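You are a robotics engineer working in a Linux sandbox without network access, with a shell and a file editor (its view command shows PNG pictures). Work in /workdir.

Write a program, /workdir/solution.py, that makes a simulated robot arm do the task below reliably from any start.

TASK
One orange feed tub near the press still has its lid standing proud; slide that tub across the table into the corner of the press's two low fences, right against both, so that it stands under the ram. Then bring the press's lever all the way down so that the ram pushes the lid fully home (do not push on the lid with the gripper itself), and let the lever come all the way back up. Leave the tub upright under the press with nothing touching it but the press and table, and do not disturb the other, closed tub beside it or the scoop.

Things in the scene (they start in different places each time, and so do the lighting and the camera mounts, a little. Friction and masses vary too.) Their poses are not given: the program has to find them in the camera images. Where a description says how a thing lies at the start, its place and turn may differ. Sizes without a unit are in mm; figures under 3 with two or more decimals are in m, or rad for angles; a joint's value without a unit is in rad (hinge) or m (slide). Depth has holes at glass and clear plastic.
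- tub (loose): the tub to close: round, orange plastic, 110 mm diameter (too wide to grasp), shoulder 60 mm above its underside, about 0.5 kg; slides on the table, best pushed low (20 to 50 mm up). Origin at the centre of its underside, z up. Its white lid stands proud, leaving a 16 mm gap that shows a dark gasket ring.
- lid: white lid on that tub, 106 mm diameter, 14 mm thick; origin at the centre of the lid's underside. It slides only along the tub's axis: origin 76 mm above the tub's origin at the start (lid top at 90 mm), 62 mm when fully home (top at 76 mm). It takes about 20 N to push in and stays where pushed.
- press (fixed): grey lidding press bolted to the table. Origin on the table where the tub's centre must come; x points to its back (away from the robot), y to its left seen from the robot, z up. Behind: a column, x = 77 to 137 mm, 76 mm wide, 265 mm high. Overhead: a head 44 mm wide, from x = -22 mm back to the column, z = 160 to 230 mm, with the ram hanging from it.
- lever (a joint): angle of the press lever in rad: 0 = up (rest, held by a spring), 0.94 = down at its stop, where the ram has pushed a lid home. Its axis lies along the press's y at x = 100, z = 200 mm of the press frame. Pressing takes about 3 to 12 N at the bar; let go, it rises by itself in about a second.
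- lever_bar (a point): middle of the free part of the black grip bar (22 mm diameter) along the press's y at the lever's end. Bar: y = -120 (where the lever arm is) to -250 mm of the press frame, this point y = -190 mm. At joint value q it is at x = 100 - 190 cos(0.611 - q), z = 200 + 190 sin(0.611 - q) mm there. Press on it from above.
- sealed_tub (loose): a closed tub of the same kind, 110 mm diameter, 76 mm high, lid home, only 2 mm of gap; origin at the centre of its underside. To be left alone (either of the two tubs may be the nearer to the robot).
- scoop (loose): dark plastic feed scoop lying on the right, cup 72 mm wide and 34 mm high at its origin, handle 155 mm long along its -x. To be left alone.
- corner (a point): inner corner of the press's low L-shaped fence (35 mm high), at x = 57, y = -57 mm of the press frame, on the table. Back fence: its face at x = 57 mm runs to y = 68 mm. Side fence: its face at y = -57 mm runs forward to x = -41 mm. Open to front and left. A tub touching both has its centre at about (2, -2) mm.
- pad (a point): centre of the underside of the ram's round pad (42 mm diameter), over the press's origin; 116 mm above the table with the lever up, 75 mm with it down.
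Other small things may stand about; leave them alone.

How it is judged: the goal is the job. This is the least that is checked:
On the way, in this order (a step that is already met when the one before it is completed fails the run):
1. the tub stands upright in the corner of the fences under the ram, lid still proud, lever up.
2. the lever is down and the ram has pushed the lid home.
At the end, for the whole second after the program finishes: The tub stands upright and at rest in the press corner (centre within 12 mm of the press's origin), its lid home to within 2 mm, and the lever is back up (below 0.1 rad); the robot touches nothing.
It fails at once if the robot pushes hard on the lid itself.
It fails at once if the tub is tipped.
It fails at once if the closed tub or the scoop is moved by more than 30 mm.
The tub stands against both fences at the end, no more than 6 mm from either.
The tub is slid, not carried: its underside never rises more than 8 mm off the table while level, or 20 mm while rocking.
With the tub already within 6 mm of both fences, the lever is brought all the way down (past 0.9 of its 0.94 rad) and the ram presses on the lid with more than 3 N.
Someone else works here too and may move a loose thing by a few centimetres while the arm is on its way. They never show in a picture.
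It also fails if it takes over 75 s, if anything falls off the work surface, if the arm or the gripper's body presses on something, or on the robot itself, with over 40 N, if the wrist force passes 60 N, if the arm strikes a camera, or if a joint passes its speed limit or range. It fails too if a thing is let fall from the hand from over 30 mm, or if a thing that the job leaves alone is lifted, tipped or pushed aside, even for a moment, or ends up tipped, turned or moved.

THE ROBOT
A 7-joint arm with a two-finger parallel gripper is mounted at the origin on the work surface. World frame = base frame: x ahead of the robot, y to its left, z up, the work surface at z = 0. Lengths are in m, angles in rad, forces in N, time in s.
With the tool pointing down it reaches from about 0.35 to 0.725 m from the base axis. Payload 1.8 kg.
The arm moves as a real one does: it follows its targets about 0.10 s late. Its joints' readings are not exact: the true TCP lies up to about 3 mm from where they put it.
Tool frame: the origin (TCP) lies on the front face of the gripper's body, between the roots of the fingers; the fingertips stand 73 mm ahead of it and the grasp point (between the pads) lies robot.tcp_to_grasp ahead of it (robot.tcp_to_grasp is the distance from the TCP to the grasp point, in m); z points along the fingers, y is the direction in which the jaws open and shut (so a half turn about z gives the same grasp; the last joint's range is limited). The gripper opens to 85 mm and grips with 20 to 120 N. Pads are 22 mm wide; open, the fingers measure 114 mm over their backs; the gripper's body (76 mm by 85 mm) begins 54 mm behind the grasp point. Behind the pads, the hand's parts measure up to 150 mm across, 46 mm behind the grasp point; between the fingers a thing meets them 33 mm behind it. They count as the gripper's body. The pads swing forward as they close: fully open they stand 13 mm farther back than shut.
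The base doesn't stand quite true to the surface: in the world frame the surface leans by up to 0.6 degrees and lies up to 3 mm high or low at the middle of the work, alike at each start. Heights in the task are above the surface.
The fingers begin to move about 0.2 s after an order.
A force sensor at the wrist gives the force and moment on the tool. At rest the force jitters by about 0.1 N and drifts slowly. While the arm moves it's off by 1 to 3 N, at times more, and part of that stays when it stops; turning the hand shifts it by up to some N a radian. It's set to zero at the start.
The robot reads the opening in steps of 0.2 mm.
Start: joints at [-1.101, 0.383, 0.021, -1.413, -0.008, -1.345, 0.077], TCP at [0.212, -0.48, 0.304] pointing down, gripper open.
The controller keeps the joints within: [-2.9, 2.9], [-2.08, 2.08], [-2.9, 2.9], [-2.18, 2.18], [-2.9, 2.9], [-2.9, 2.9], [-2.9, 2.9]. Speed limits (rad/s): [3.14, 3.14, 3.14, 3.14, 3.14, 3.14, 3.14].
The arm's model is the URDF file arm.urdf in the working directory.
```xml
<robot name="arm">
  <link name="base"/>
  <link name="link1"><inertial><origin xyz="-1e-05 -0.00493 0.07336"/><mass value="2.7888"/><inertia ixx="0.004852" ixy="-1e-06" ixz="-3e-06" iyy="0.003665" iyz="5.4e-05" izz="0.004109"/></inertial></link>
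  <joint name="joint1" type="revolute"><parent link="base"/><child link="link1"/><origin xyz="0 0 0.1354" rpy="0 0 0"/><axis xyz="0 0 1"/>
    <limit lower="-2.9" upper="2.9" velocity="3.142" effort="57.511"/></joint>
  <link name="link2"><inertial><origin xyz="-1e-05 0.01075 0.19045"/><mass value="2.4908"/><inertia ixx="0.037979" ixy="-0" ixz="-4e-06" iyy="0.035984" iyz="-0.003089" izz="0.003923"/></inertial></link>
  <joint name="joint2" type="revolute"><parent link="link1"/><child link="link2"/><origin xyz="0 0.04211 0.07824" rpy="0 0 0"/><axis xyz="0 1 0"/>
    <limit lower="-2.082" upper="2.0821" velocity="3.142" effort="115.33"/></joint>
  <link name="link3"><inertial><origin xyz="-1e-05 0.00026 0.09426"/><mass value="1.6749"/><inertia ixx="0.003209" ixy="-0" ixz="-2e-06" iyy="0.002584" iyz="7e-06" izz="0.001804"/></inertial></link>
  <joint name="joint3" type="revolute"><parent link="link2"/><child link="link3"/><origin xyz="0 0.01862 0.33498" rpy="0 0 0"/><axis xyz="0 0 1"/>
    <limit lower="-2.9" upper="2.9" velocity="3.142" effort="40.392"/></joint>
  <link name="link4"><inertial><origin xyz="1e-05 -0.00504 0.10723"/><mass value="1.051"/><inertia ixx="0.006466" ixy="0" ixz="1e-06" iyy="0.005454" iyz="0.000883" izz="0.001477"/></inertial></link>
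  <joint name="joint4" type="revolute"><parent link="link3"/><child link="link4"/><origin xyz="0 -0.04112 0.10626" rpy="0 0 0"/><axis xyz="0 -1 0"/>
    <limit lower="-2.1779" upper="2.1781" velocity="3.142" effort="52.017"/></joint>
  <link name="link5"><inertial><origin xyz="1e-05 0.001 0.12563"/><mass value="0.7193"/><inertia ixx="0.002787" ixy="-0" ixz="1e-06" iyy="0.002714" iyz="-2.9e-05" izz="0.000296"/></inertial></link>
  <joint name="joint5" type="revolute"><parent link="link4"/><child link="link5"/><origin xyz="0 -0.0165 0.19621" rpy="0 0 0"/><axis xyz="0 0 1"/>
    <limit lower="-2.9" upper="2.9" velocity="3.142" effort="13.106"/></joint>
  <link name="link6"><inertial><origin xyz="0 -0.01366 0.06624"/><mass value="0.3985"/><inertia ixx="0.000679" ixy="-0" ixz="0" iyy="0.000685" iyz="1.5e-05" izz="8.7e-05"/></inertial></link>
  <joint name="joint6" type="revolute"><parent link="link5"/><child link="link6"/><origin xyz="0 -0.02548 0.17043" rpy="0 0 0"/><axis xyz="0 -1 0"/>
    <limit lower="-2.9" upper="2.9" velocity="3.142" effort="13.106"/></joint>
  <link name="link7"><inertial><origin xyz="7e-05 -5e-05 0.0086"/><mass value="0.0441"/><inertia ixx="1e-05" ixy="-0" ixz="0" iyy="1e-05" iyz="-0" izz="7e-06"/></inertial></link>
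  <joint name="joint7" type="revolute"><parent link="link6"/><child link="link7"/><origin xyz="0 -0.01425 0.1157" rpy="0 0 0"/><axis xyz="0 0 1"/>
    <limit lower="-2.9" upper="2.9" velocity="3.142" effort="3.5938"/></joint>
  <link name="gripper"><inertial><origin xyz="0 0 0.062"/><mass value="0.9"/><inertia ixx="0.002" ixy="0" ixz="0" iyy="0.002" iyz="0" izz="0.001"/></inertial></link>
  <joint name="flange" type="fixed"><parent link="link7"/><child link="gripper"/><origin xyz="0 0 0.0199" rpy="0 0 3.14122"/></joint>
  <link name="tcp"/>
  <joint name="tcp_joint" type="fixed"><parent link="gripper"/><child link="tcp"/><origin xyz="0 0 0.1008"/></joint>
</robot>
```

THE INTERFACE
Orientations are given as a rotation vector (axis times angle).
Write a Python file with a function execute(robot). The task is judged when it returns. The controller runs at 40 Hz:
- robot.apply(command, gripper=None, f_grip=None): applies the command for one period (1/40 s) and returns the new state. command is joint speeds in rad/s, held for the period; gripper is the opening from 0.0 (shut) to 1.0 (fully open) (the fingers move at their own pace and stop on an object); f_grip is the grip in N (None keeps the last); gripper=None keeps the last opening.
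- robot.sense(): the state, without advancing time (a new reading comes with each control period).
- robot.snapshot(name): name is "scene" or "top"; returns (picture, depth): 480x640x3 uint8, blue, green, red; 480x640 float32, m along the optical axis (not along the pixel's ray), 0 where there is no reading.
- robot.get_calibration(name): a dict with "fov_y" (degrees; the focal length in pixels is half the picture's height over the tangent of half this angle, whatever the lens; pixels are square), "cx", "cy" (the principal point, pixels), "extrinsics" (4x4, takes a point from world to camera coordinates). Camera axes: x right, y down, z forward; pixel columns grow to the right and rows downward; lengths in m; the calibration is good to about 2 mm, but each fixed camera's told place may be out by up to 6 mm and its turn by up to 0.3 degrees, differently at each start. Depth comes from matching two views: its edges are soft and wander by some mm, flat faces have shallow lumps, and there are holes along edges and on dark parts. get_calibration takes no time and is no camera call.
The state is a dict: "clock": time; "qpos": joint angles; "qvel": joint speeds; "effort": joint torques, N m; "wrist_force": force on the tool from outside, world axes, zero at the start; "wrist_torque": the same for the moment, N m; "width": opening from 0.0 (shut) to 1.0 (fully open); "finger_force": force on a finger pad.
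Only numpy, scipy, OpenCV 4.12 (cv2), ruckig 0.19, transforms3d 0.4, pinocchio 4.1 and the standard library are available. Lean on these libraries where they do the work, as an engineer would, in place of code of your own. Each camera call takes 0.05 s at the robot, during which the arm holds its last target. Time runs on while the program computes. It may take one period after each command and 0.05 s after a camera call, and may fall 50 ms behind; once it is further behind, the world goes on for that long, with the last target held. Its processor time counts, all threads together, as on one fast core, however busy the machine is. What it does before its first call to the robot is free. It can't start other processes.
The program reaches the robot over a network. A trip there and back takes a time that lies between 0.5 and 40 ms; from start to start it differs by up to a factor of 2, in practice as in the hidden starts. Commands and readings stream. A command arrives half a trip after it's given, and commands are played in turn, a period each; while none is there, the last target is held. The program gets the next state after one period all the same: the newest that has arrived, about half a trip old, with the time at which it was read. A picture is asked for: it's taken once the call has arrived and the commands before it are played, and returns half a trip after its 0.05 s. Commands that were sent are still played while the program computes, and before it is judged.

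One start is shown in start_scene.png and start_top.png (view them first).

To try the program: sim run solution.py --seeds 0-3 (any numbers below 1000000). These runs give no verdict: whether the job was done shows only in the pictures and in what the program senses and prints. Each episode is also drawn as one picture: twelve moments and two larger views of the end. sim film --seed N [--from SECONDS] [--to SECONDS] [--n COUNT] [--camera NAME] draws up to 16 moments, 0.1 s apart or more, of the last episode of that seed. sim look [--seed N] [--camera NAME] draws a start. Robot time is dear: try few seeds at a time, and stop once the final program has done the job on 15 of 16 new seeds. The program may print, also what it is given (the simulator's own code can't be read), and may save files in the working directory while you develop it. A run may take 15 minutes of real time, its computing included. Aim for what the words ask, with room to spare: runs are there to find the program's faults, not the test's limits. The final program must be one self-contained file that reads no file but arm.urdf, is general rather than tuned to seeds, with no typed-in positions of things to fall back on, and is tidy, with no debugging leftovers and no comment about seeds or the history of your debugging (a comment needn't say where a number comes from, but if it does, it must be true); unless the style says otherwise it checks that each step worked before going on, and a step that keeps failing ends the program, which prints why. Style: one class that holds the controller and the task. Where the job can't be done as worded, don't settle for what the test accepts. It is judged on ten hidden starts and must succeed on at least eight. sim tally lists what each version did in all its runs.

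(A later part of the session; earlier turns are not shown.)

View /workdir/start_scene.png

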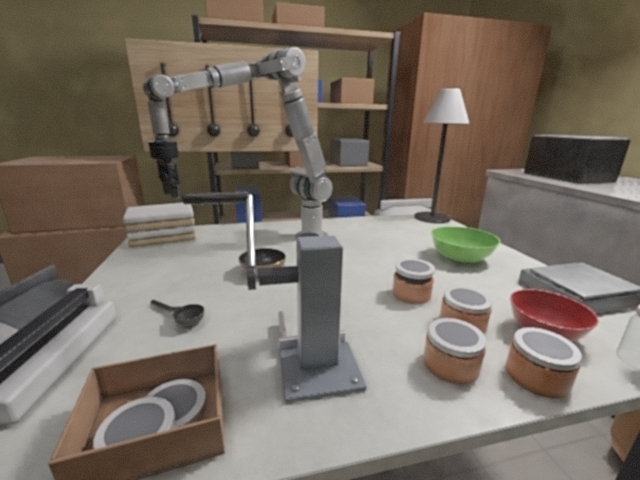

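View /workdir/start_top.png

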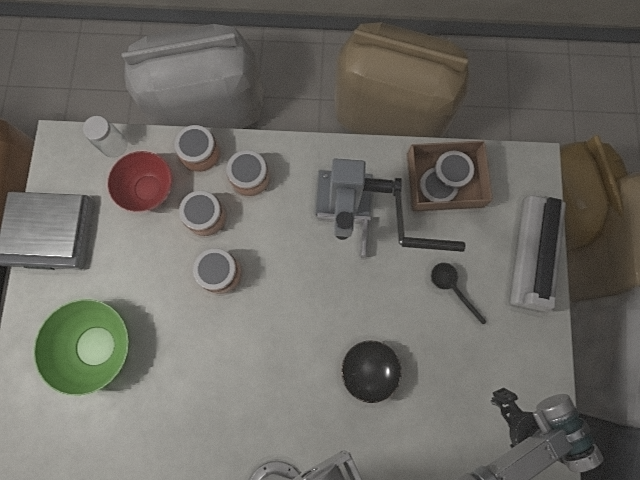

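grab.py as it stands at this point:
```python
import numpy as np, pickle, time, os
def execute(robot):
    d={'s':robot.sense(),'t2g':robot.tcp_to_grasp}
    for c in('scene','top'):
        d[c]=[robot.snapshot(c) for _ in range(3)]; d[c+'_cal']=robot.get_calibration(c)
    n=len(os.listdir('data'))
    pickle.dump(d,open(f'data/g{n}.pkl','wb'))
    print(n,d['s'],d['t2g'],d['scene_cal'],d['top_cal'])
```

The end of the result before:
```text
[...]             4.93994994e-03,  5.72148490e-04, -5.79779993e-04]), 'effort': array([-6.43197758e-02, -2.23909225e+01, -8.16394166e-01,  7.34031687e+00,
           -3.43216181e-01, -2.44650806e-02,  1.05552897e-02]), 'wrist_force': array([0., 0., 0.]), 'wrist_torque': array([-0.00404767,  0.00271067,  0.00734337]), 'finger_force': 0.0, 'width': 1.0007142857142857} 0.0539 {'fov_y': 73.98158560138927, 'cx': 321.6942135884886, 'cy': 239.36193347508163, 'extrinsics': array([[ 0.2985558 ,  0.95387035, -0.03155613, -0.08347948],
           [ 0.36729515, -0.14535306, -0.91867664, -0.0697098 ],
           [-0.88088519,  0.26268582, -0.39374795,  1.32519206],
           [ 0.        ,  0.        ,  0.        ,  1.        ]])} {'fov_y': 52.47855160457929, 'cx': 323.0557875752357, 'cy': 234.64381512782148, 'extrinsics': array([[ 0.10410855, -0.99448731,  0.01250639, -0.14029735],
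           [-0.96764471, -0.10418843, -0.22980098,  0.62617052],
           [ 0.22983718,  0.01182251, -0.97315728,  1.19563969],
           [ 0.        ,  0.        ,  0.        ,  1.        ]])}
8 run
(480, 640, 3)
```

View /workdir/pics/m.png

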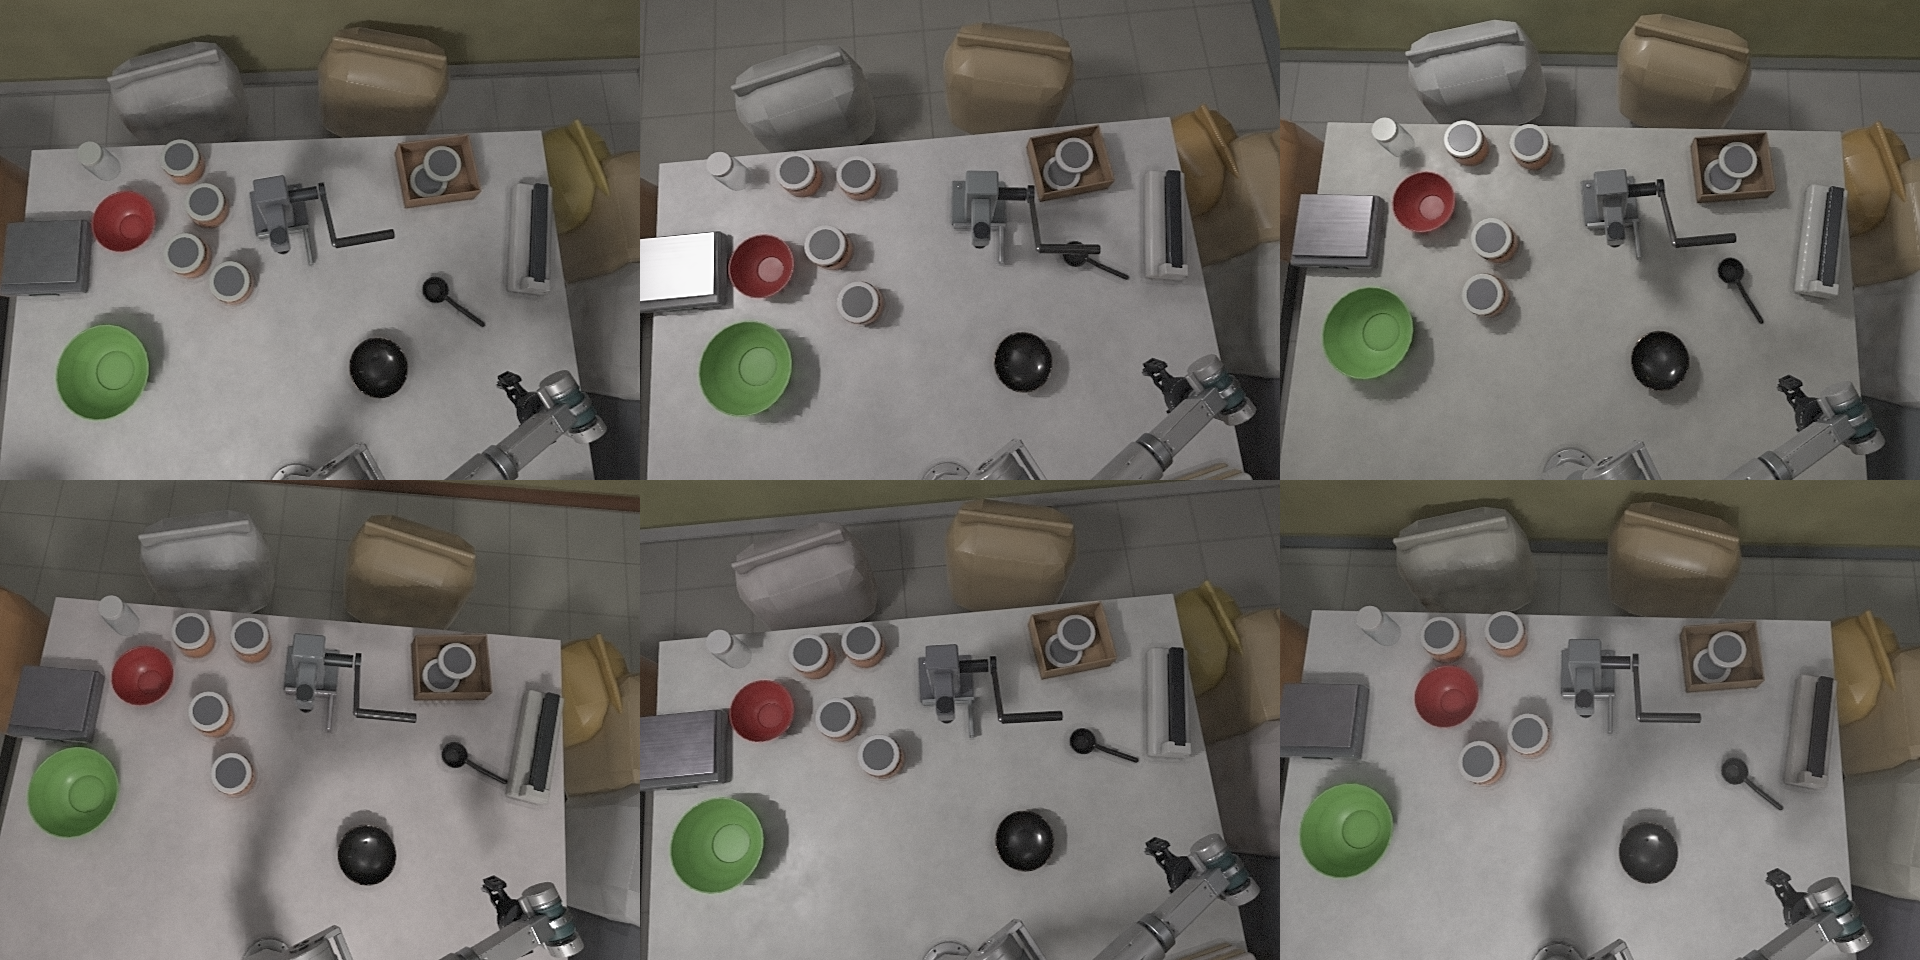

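```bash
cd /workdir; cat > an.py <<'E'
import numpy as np, pickle, cv2
order=[3,2,0,1,5,4,6,7]
def load(s): return pickle.load(open(f'data/g{order[s]}.pkl','rb'))
def cloud(dep,cal):
    f=240/np.tan(np.radians(cal['fov_y'])/2)
    v,u=np.mgrid[:480,:640]
    P=np.stack([(u-cal['cx'])/f*dep,(v-cal['cy'])/f*dep,dep],-1)
    T=np.linalg.inv(cal['extrinsics'])
    return P@T[:3,:3].T+T[:3,3]
E
cat > a1.py <<'E'
from an import *
d=load(0)
out=[]
for c in('top','scene'):
    im,dep=d[c][0]; W=cloud(dep,d[c+'_cal'])
    print(np.linalg.inv(d[c+'_cal']['extrinsics'])[:3,3])
    a=cv2.applyColorMap(np.clip((W[...,2]+.01)/.3*255,0,255).astype('u1'),cv2.COLORMAP_TURBO);a[dep==0]=0
    b=cv2.applyColorMap(np.clip((W[...,2]+.015)/.03*255,0,255).astype('u1'),cv2.COLORMAP_TURBO);b[dep==0]=0
    out.append(np.hstack([im,a,b]))
    dd=d[c][1][1]-dep; m=(dep>0)&(d[c][1][1]>0)&(abs(W[...,2])<.01); print(np.std(dd[m]),np.median(abs(dd[m])))
cv2.imwrite('pics/m.png',np.vstack(out))
E
python3 a1.py
```

View /workdir/pics/m.png

```text
[ 0.36501108 -0.08984371  1.30471969]
0.0040080016 0.0025926828
[ 1.22556649 -0.2629476   0.49290398]
0.0030286436 0.0013517737
```

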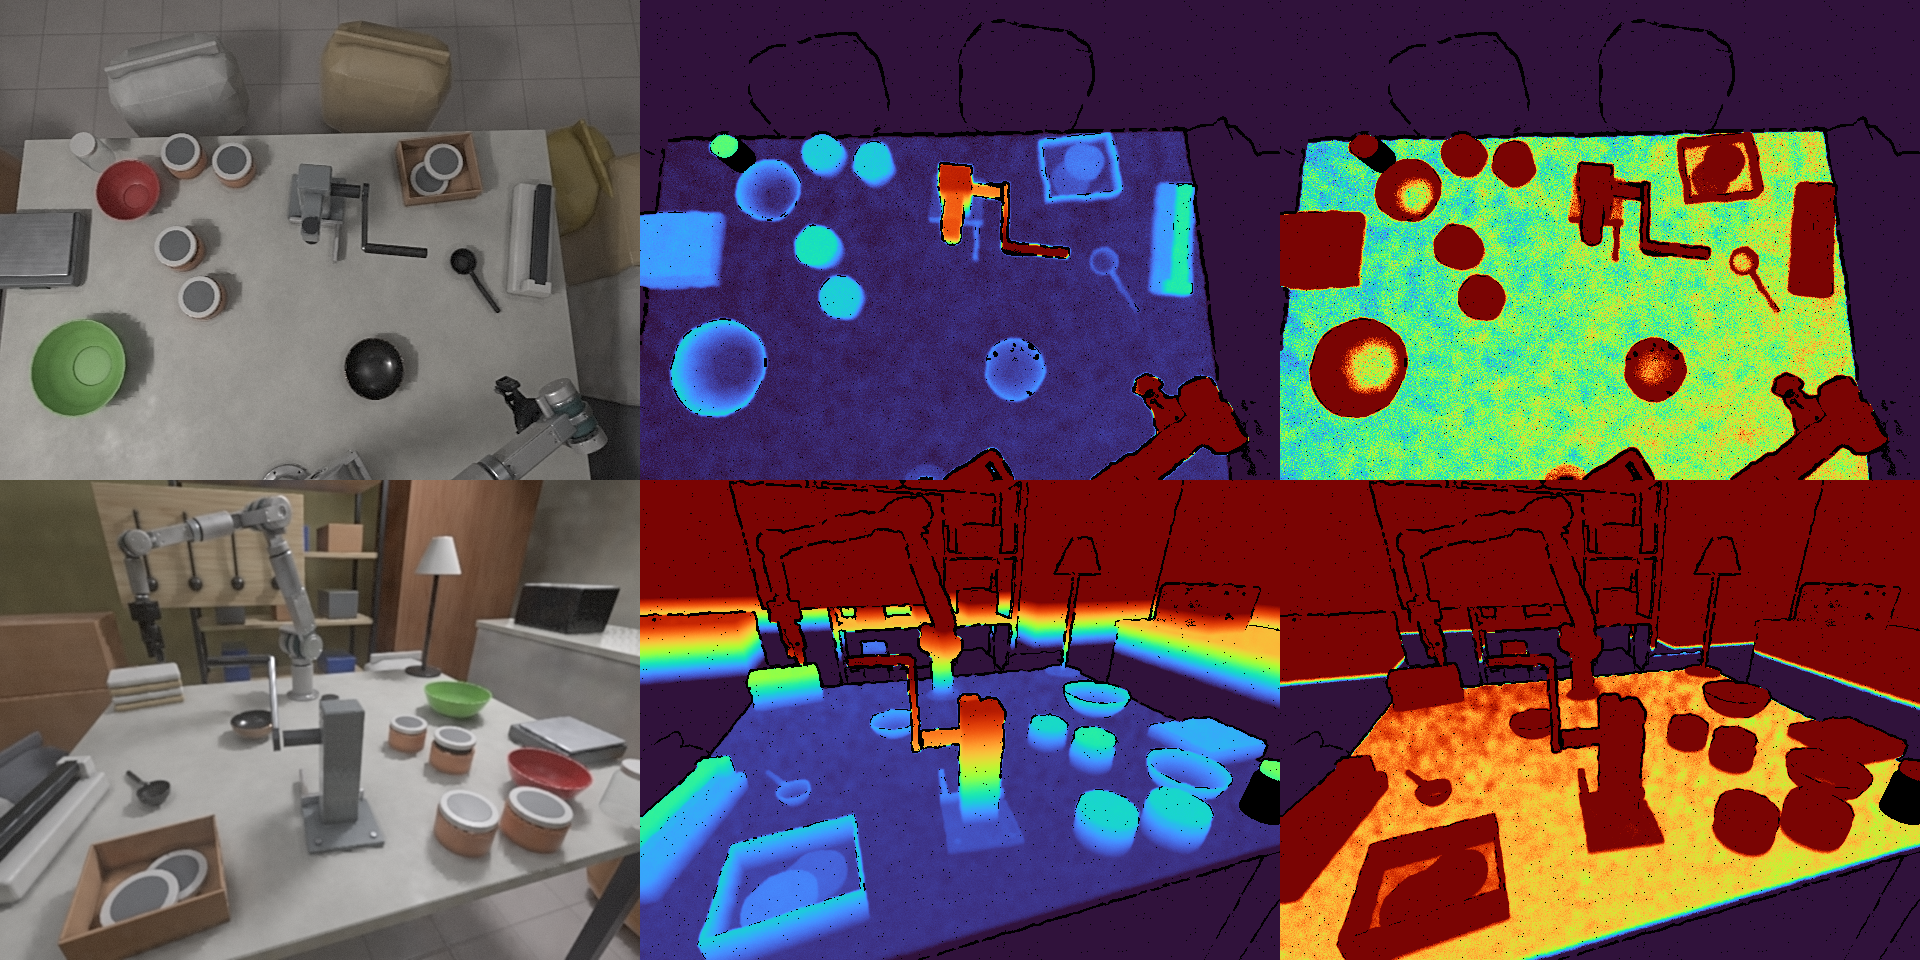

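```bash
cd /workdir; cat >> an.py <<'E'
def level(d,c):
    deps=np.stack([x[1] for x in d[c]]); n=(deps>0).sum(0); dep=deps.sum(0)/np.maximum(n,1); dep[n<3]=0
    W=cloud(dep,d[c+'_cal']); ok=dep>0
    m=ok&(abs(W[...,2])<.02)&(W[...,0]>.2)&(W[...,0]<.85)&(abs(W[...,1])<.5)
    P=W[m];k=np.ones(len(P),bool)
    for t in(.008,.005,.004,.004):
        A=np.c_[P[:,:2],np.ones(len(P))];co=np.linalg.lstsq(A[k],P[k,2],rcond=None)[0];k=abs(A@co-P[:,2])<t
    W[...,2]-=W[...,:2]@co[:2]+co[2]
    return W,ok,co
E
cat > a2.py <<'E'
from an import *
out=[]
for s in range(8):
    d=load(s);W,ok,co=level(d,'top');print(s,co, co@[.55,0,1],level(d,'scene')[2])
    im=d['top'][0][0]
    P=W[ok];C=im[ok];o=np.argsort(P[:,2]);P=P[o];C=C[o]
    img=np.zeros((400,480,3),'u1')
    r=((.95-P[:,0])/.002).astype(int);c=((.55-P[:,1])/.002).astype(int)
    for dr in(0,1):
      for dc in(0,1):
        k=(r>=0)&(r<399)&(c>=0)&(c<479)&(P[:,2]<.02);img[r[k]+dr,c[k]+dc]=C[k]
    for dr in(0,1):
      for dc in(0,1):
        k=(r>=0)&(r<399)&(c>=0)&(c<479)&(P[:,2]>.02);img[r[k]+dr,c[k]+dc]=C[k]
    for x in np.arange(.2,1,.1): cv2.line(img,(0,int((.95-x)/.002)),(480,int((.95-x)/.002)),(0,255,255) if abs(x-.5)<.01 else (90,60,0))
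    for y in np.arange(-.4,.6,.1): cv2.line(img,(int((.55-y)/.002),0),(int((.55-y)/.002),400),(0,255,255) if abs(y)<.01 else (90,60,0))
    for R in(.35,.725): cv2.circle(img,(275,475),int(R/.002),(0,0,255))
    out.append(img)
cv2.imwrite('pics/m.png',np.vstack([np.hstack(out[:4]),np.hstack(out[4:])]))
E
python3 a2.py
```

View /workdir/pics/m.png

```text
0 [-0.00108831 -0.00344228 -0.00125918] -0.0018577519353403745 [-0.00480238 -0.00186915  0.00826371]
1 [-0.00325177 -0.001744   -0.00310323] -0.004891703218135754 [ 4.52011635e-05 -3.97923170e-03 -4.05125658e-03]
2 [ 0.00229081 -0.00508033  0.00210454] 0.003364482032361508 [-0.00121369 -0.0014282  -0.00404132]
3 [-0.0012045  -0.00907213  0.0010811 ] 0.0004186240822533874 [ 0.00148067 -0.00762555 -0.00410213]
4 [-0.00030478 -0.00372527 -0.00761279] -0.007780419724714703 [-0.00410508 -0.00653321  0.00654732]
5 [-0.00114746 -0.00484618 -0.00117212] -0.0018032251015395774 [-0.00161575 -0.0090559   0.000746  ]
6 [ 0.00074347 -0.00819083  0.00058887] 0.000997775294921322 [ 0.0022173  -0.00363856 -0.0002136 ]
7 [ 0.00384874 -0.00613094 -0.00482182] -0.002705010276725452 [-0.0027814  -0.00517139  0.00126869]
```

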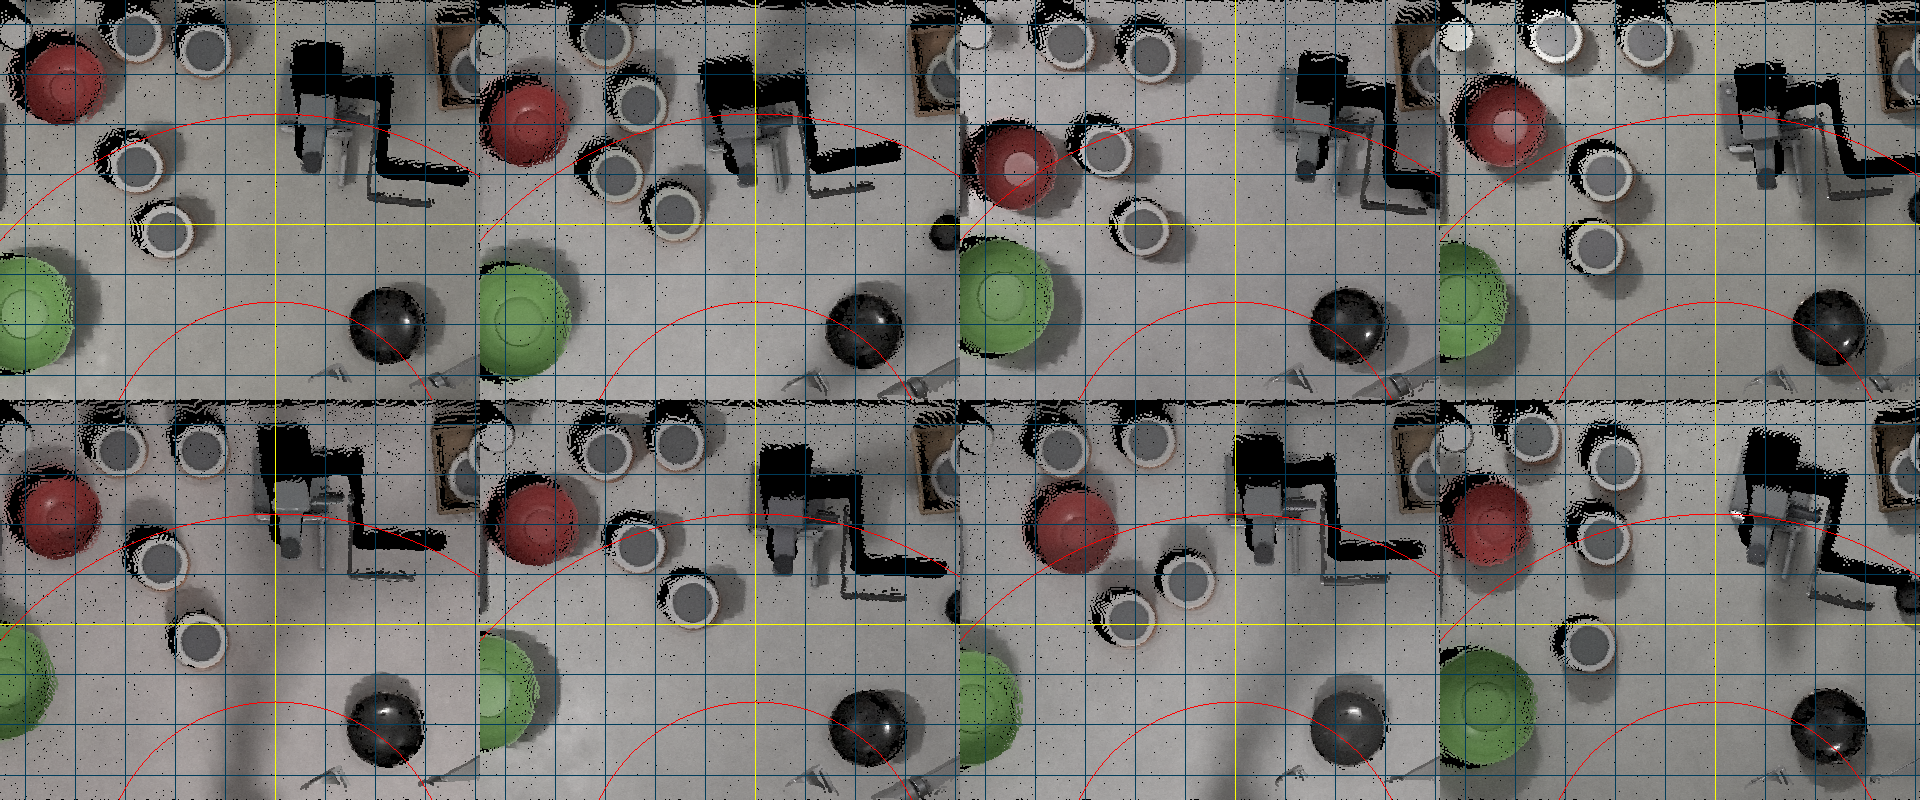

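```bash
cd /workdir; cat > a3.py <<'E'
from an import *
out=[]
for s in(0,1):
    d=load(s);W,ok,co=level(d,'top');im=np.mean([x[0] for x in d['top']],0).astype('u1')
    a=cv2.applyColorMap(np.clip((W[...,2]+.01)/.35*255,0,255).astype('u1'),cv2.COLORMAP_TURBO);a[~ok]=0
    sl=np.s_[140:330,140:440]
    out.append(np.hstack([cv2.resize(x[sl],None,fx=3,fy=3,interpolation=i) for x,i in((im,cv2.INTER_CUBIC),(a,cv2.INTER_NEAREST))]))
cv2.imwrite('pics/m.png',np.vstack(out))
from scipy import ndimage as N
for s in range(8):
    d=load(s);W,ok,co=level(d,'top')
    m=ok&(W[...,2]>.068)&(W[...,2]<.1)
    m=cv2.morphologyEx(m.astype('u1'),cv2.MORPH_CLOSE,np.ones((3,3)))>0
    L,n=N.label(m);print(s)
    for i in range(1,n+1):
        k=(L==i)&ok
        if 900<k.sum()<2000: print('  ',k.sum(),W[k].mean(0).round(3),np.median(W[k][:,2]).round(4))
E
python3 a3.py
```

View /workdir/pics/m.png

```text
0
   985 [0.876 0.275 0.076] 0.0759
   1017 [0.847 0.138 0.076] 0.0758
   1840 [ 0.6   -0.653  0.092] 0.0945
   1330 [0.616 0.275 0.088] 0.0897
   1252 [0.487 0.213 0.076] 0.0765
   972 [0.315 0.562 0.074] 0.0745
1
   930 [0.867 0.296 0.076] 0.0759
   1088 [0.738 0.227 0.076] 0.0767
   1721 [ 0.592 -0.648  0.09 ] 0.0932
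   1262 [0.597 0.275 0.089] 0.0901
   1200 [0.521 0.159 0.076] 0.0765
   929 [0.296 0.529 0.075] 0.0748
2
   1028 [0.862 0.331 0.075] 0.0752
   1023 [0.834 0.167 0.075] 0.0756
   1585 [ 0.598 -0.654  0.091] 0.0937
   1239 [0.646 0.255 0.088] 0.0889
   1197 [0.492 0.18  0.076] 0.0764
   910 [0.354 0.525 0.074] 0.0741
3
   1013 [0.872 0.315 0.076] 0.0765
   977 [0.866 0.134 0.076] 0.0762
   1821 [ 0.599 -0.658  0.091] 0.093
   1215 [0.598 0.214 0.089] 0.09
   1189 [0.454 0.233 0.076] 0.0763
4
   973 [0.847 0.308 0.076] 0.0763
   1003 [0.846 0.143 0.076] 0.0758
   1220 [0.621 0.225 0.089] 0.0899
   1712 [ 0.595 -0.651  0.091] 0.0932
   1158 [0.467 0.146 0.076] 0.076
5
   997 [0.859 0.153 0.076] 0.076
   1043 [0.84  0.296 0.076] 0.0763
   1636 [ 0.59  -0.652  0.091] 0.0936
   1158 [0.655 0.23  0.075] 0.0751
   1290 [0.545 0.123 0.088] 0.0895
   993 [0.363 0.599 0.075] 0.0746
6
   1039 [0.865 0.172 0.075] 0.0758
   1046 [0.846 0.342 0.076] 0.0758
   1795 [ 0.599 -0.654  0.09 ] 0.0931
   1184 [0.586 0.093 0.075] 0.0757
   1281 [0.51  0.209 0.089] 0.0901
   948 [0.328 0.585 0.075] 0.0751
7
   969 [0.875 0.361 0.076] 0.0764
   1057 [0.819 0.199 0.077] 0.077
   1225 [0.67  0.219 0.089] 0.0903
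   1856 [ 0.597 -0.655  0.091] 0.0938
   1184 [0.459 0.249 0.076] 0.0764
   927 [0.334 0.517 0.074] 0.0744
```

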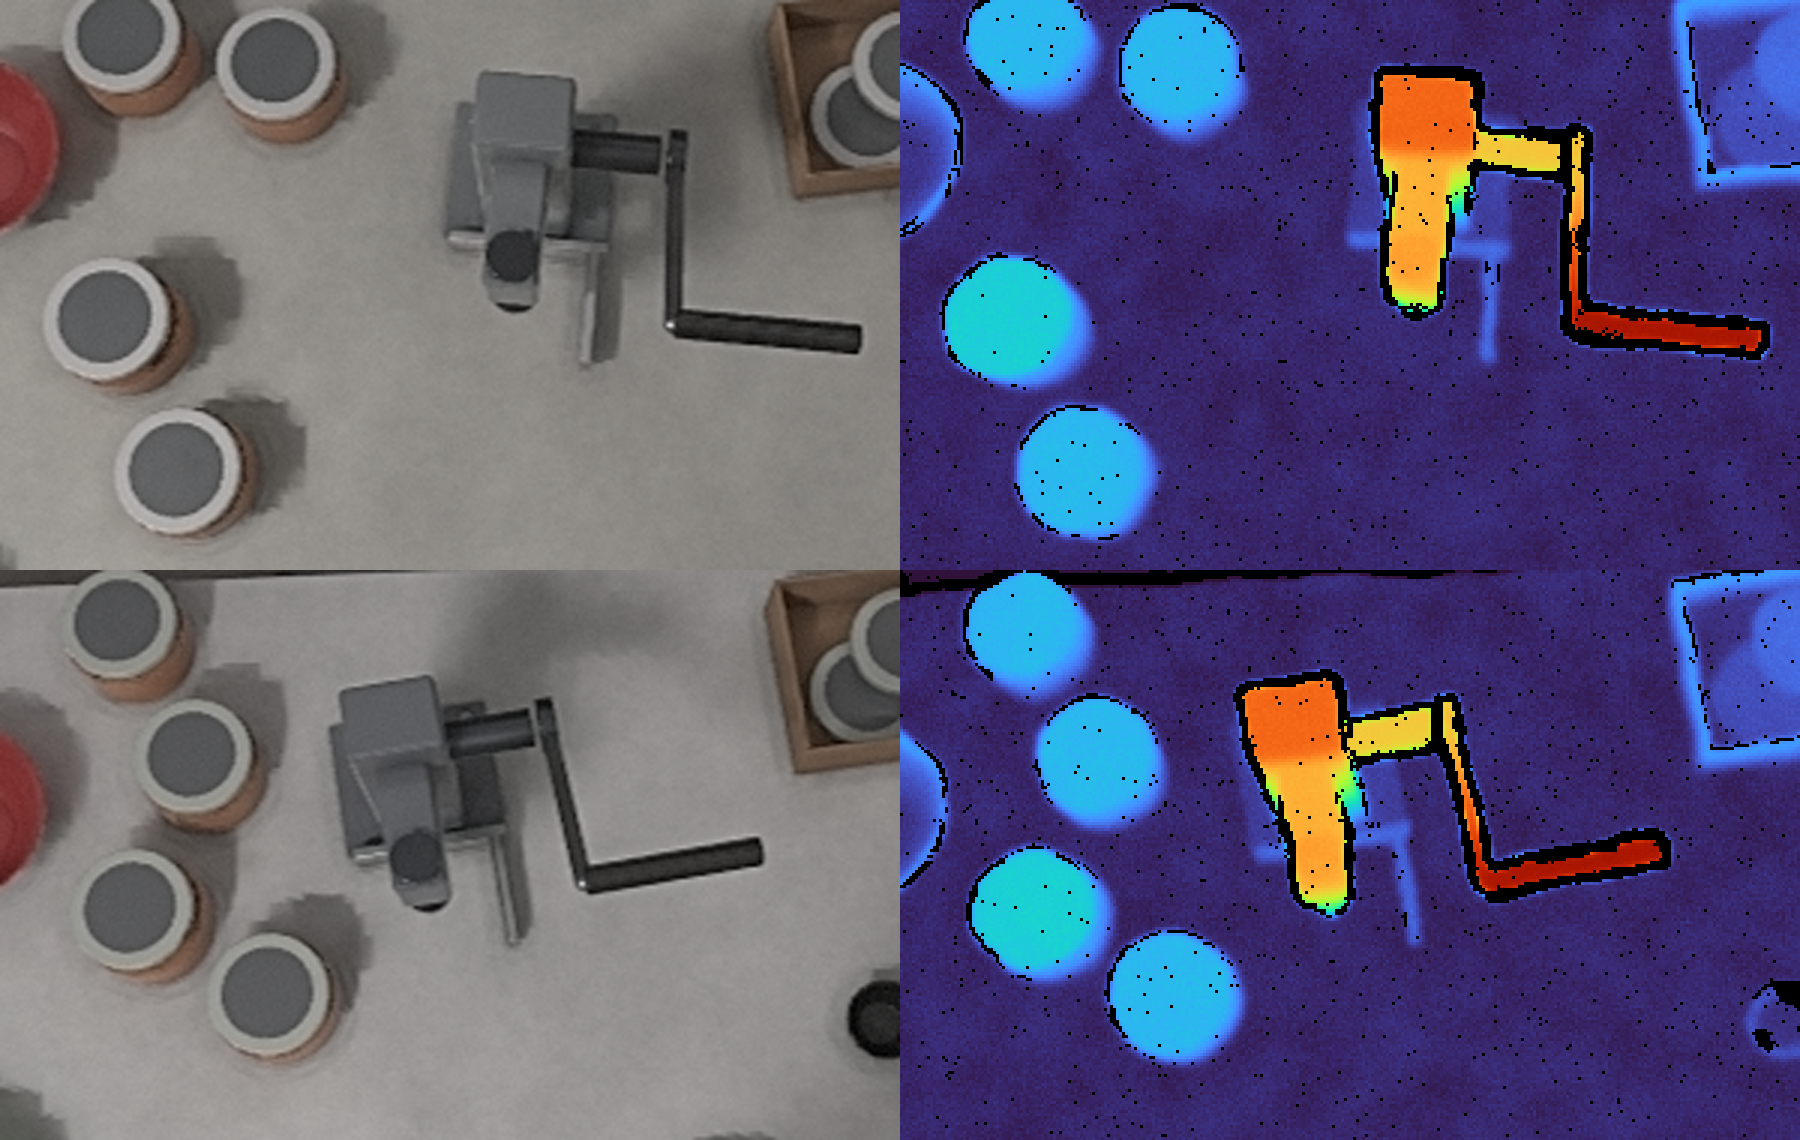

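```bash
cd /workdir; cat > grab.py <<'E'
import numpy as np, pickle
def execute(robot):
    d={'s':robot.sense(),'top_cal':robot.get_calibration('top'),'top':[robot.snapshot('top') for _ in range(3)]}
    k=int(abs(d['top_cal']['extrinsics'][1,3])*1e9)
    pickle.dump(d,open(f'data/k{k}.pkl','wb'))
    print('KEY',k)
E
sim run grab.py --seeds 8-39 | grep -E "^seed|KEY" | paste - - | awk '{gsub(":","",$2); print $2,$NF}' | while read s k; do mv data/k$k.pkl data/s$s.pkl; done
i=0; for g in 3 2 0 1 5 4 6 7; do mv data/g$g.pkl data/s$i.pkl; i=$((i+1)); done
sed -i "s#data/g{order\[s\]}#data/s{s}#" an.py
cat > a2.py <<'E'
from an import *
out=[]
for s in range(8,40):
    d=load(s);im=np.mean([x[0] for x in d['top']],0).astype('u1');W,ok,co=level(d,'top')
    im[ok&(W[...,2]>.085)&(W[...,2]<.095)&(W[...,1]>0)&(W[...,1]<.36),0]=255
    im=im[110:390,60:440].copy();cv2.putText(im,str(s),(300,270),0,1,(0,255,255),2);out.append(im)
out+= [out[0]*0]*3
cv2.imwrite('pics/m.png',np.vstack([np.hstack(out[i:i+5]) for i in range(0,35,5)]))
E
python3 a2.py
```

View /workdir/pics/m.png

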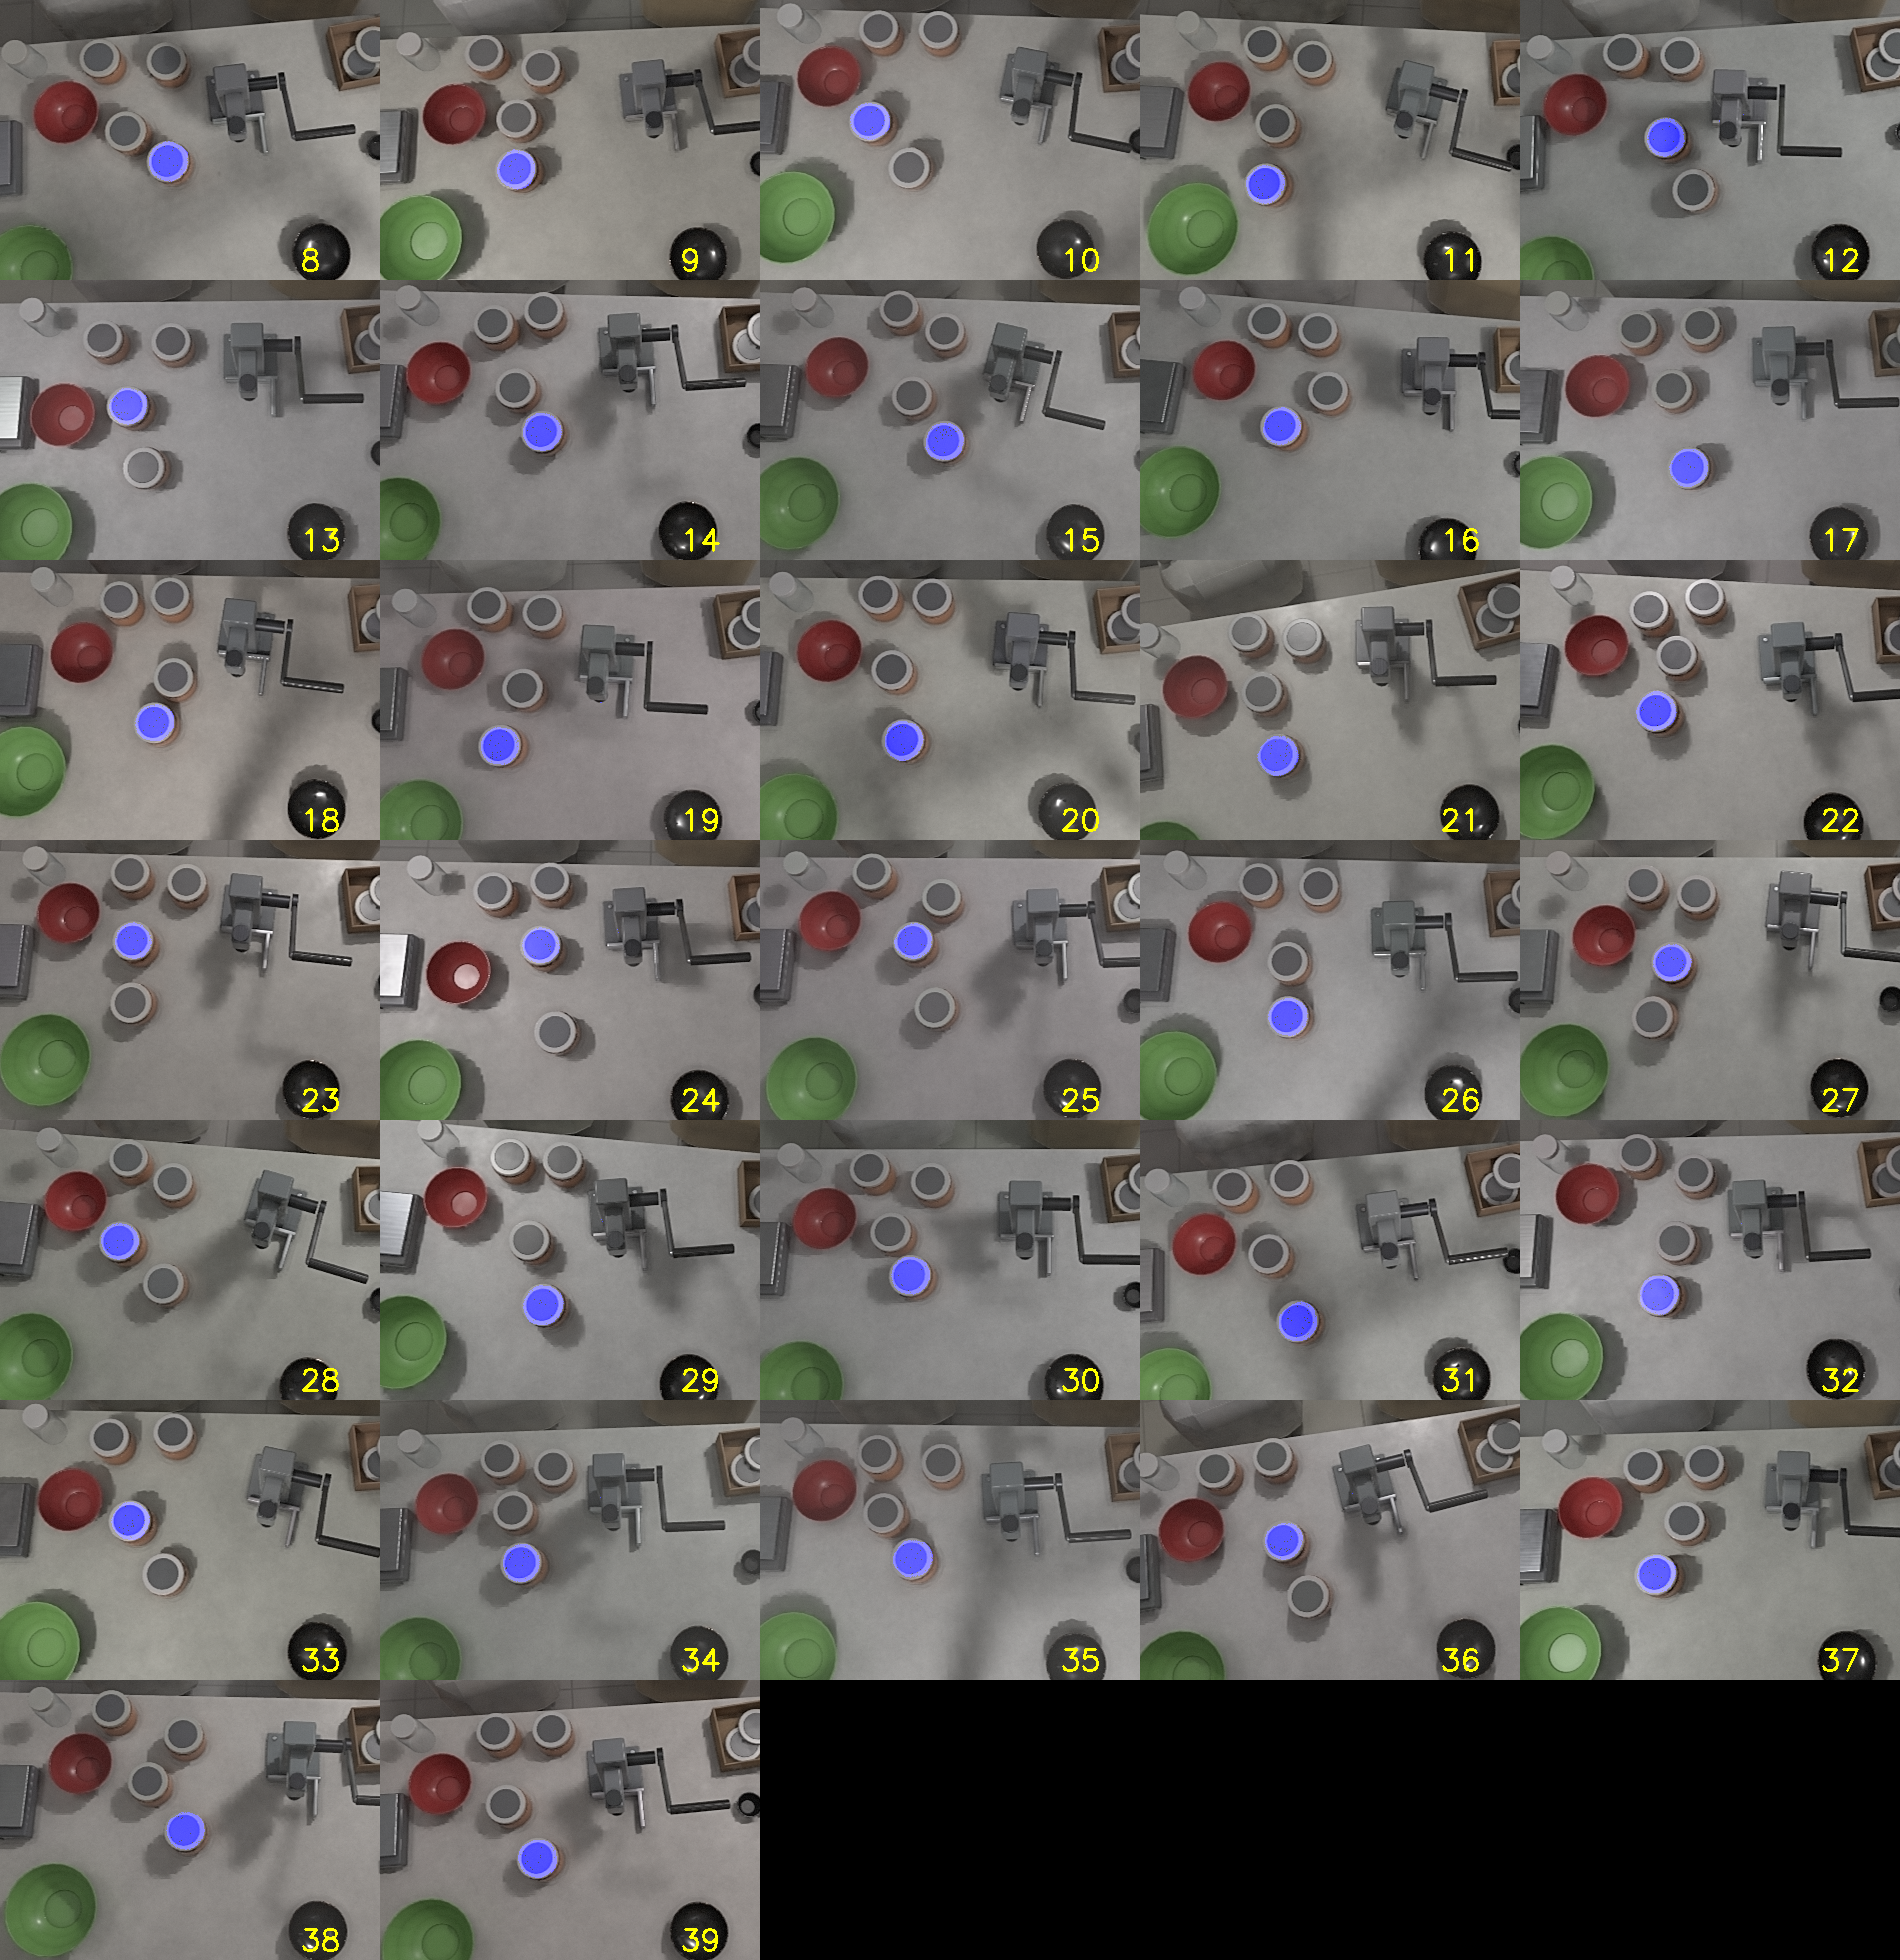

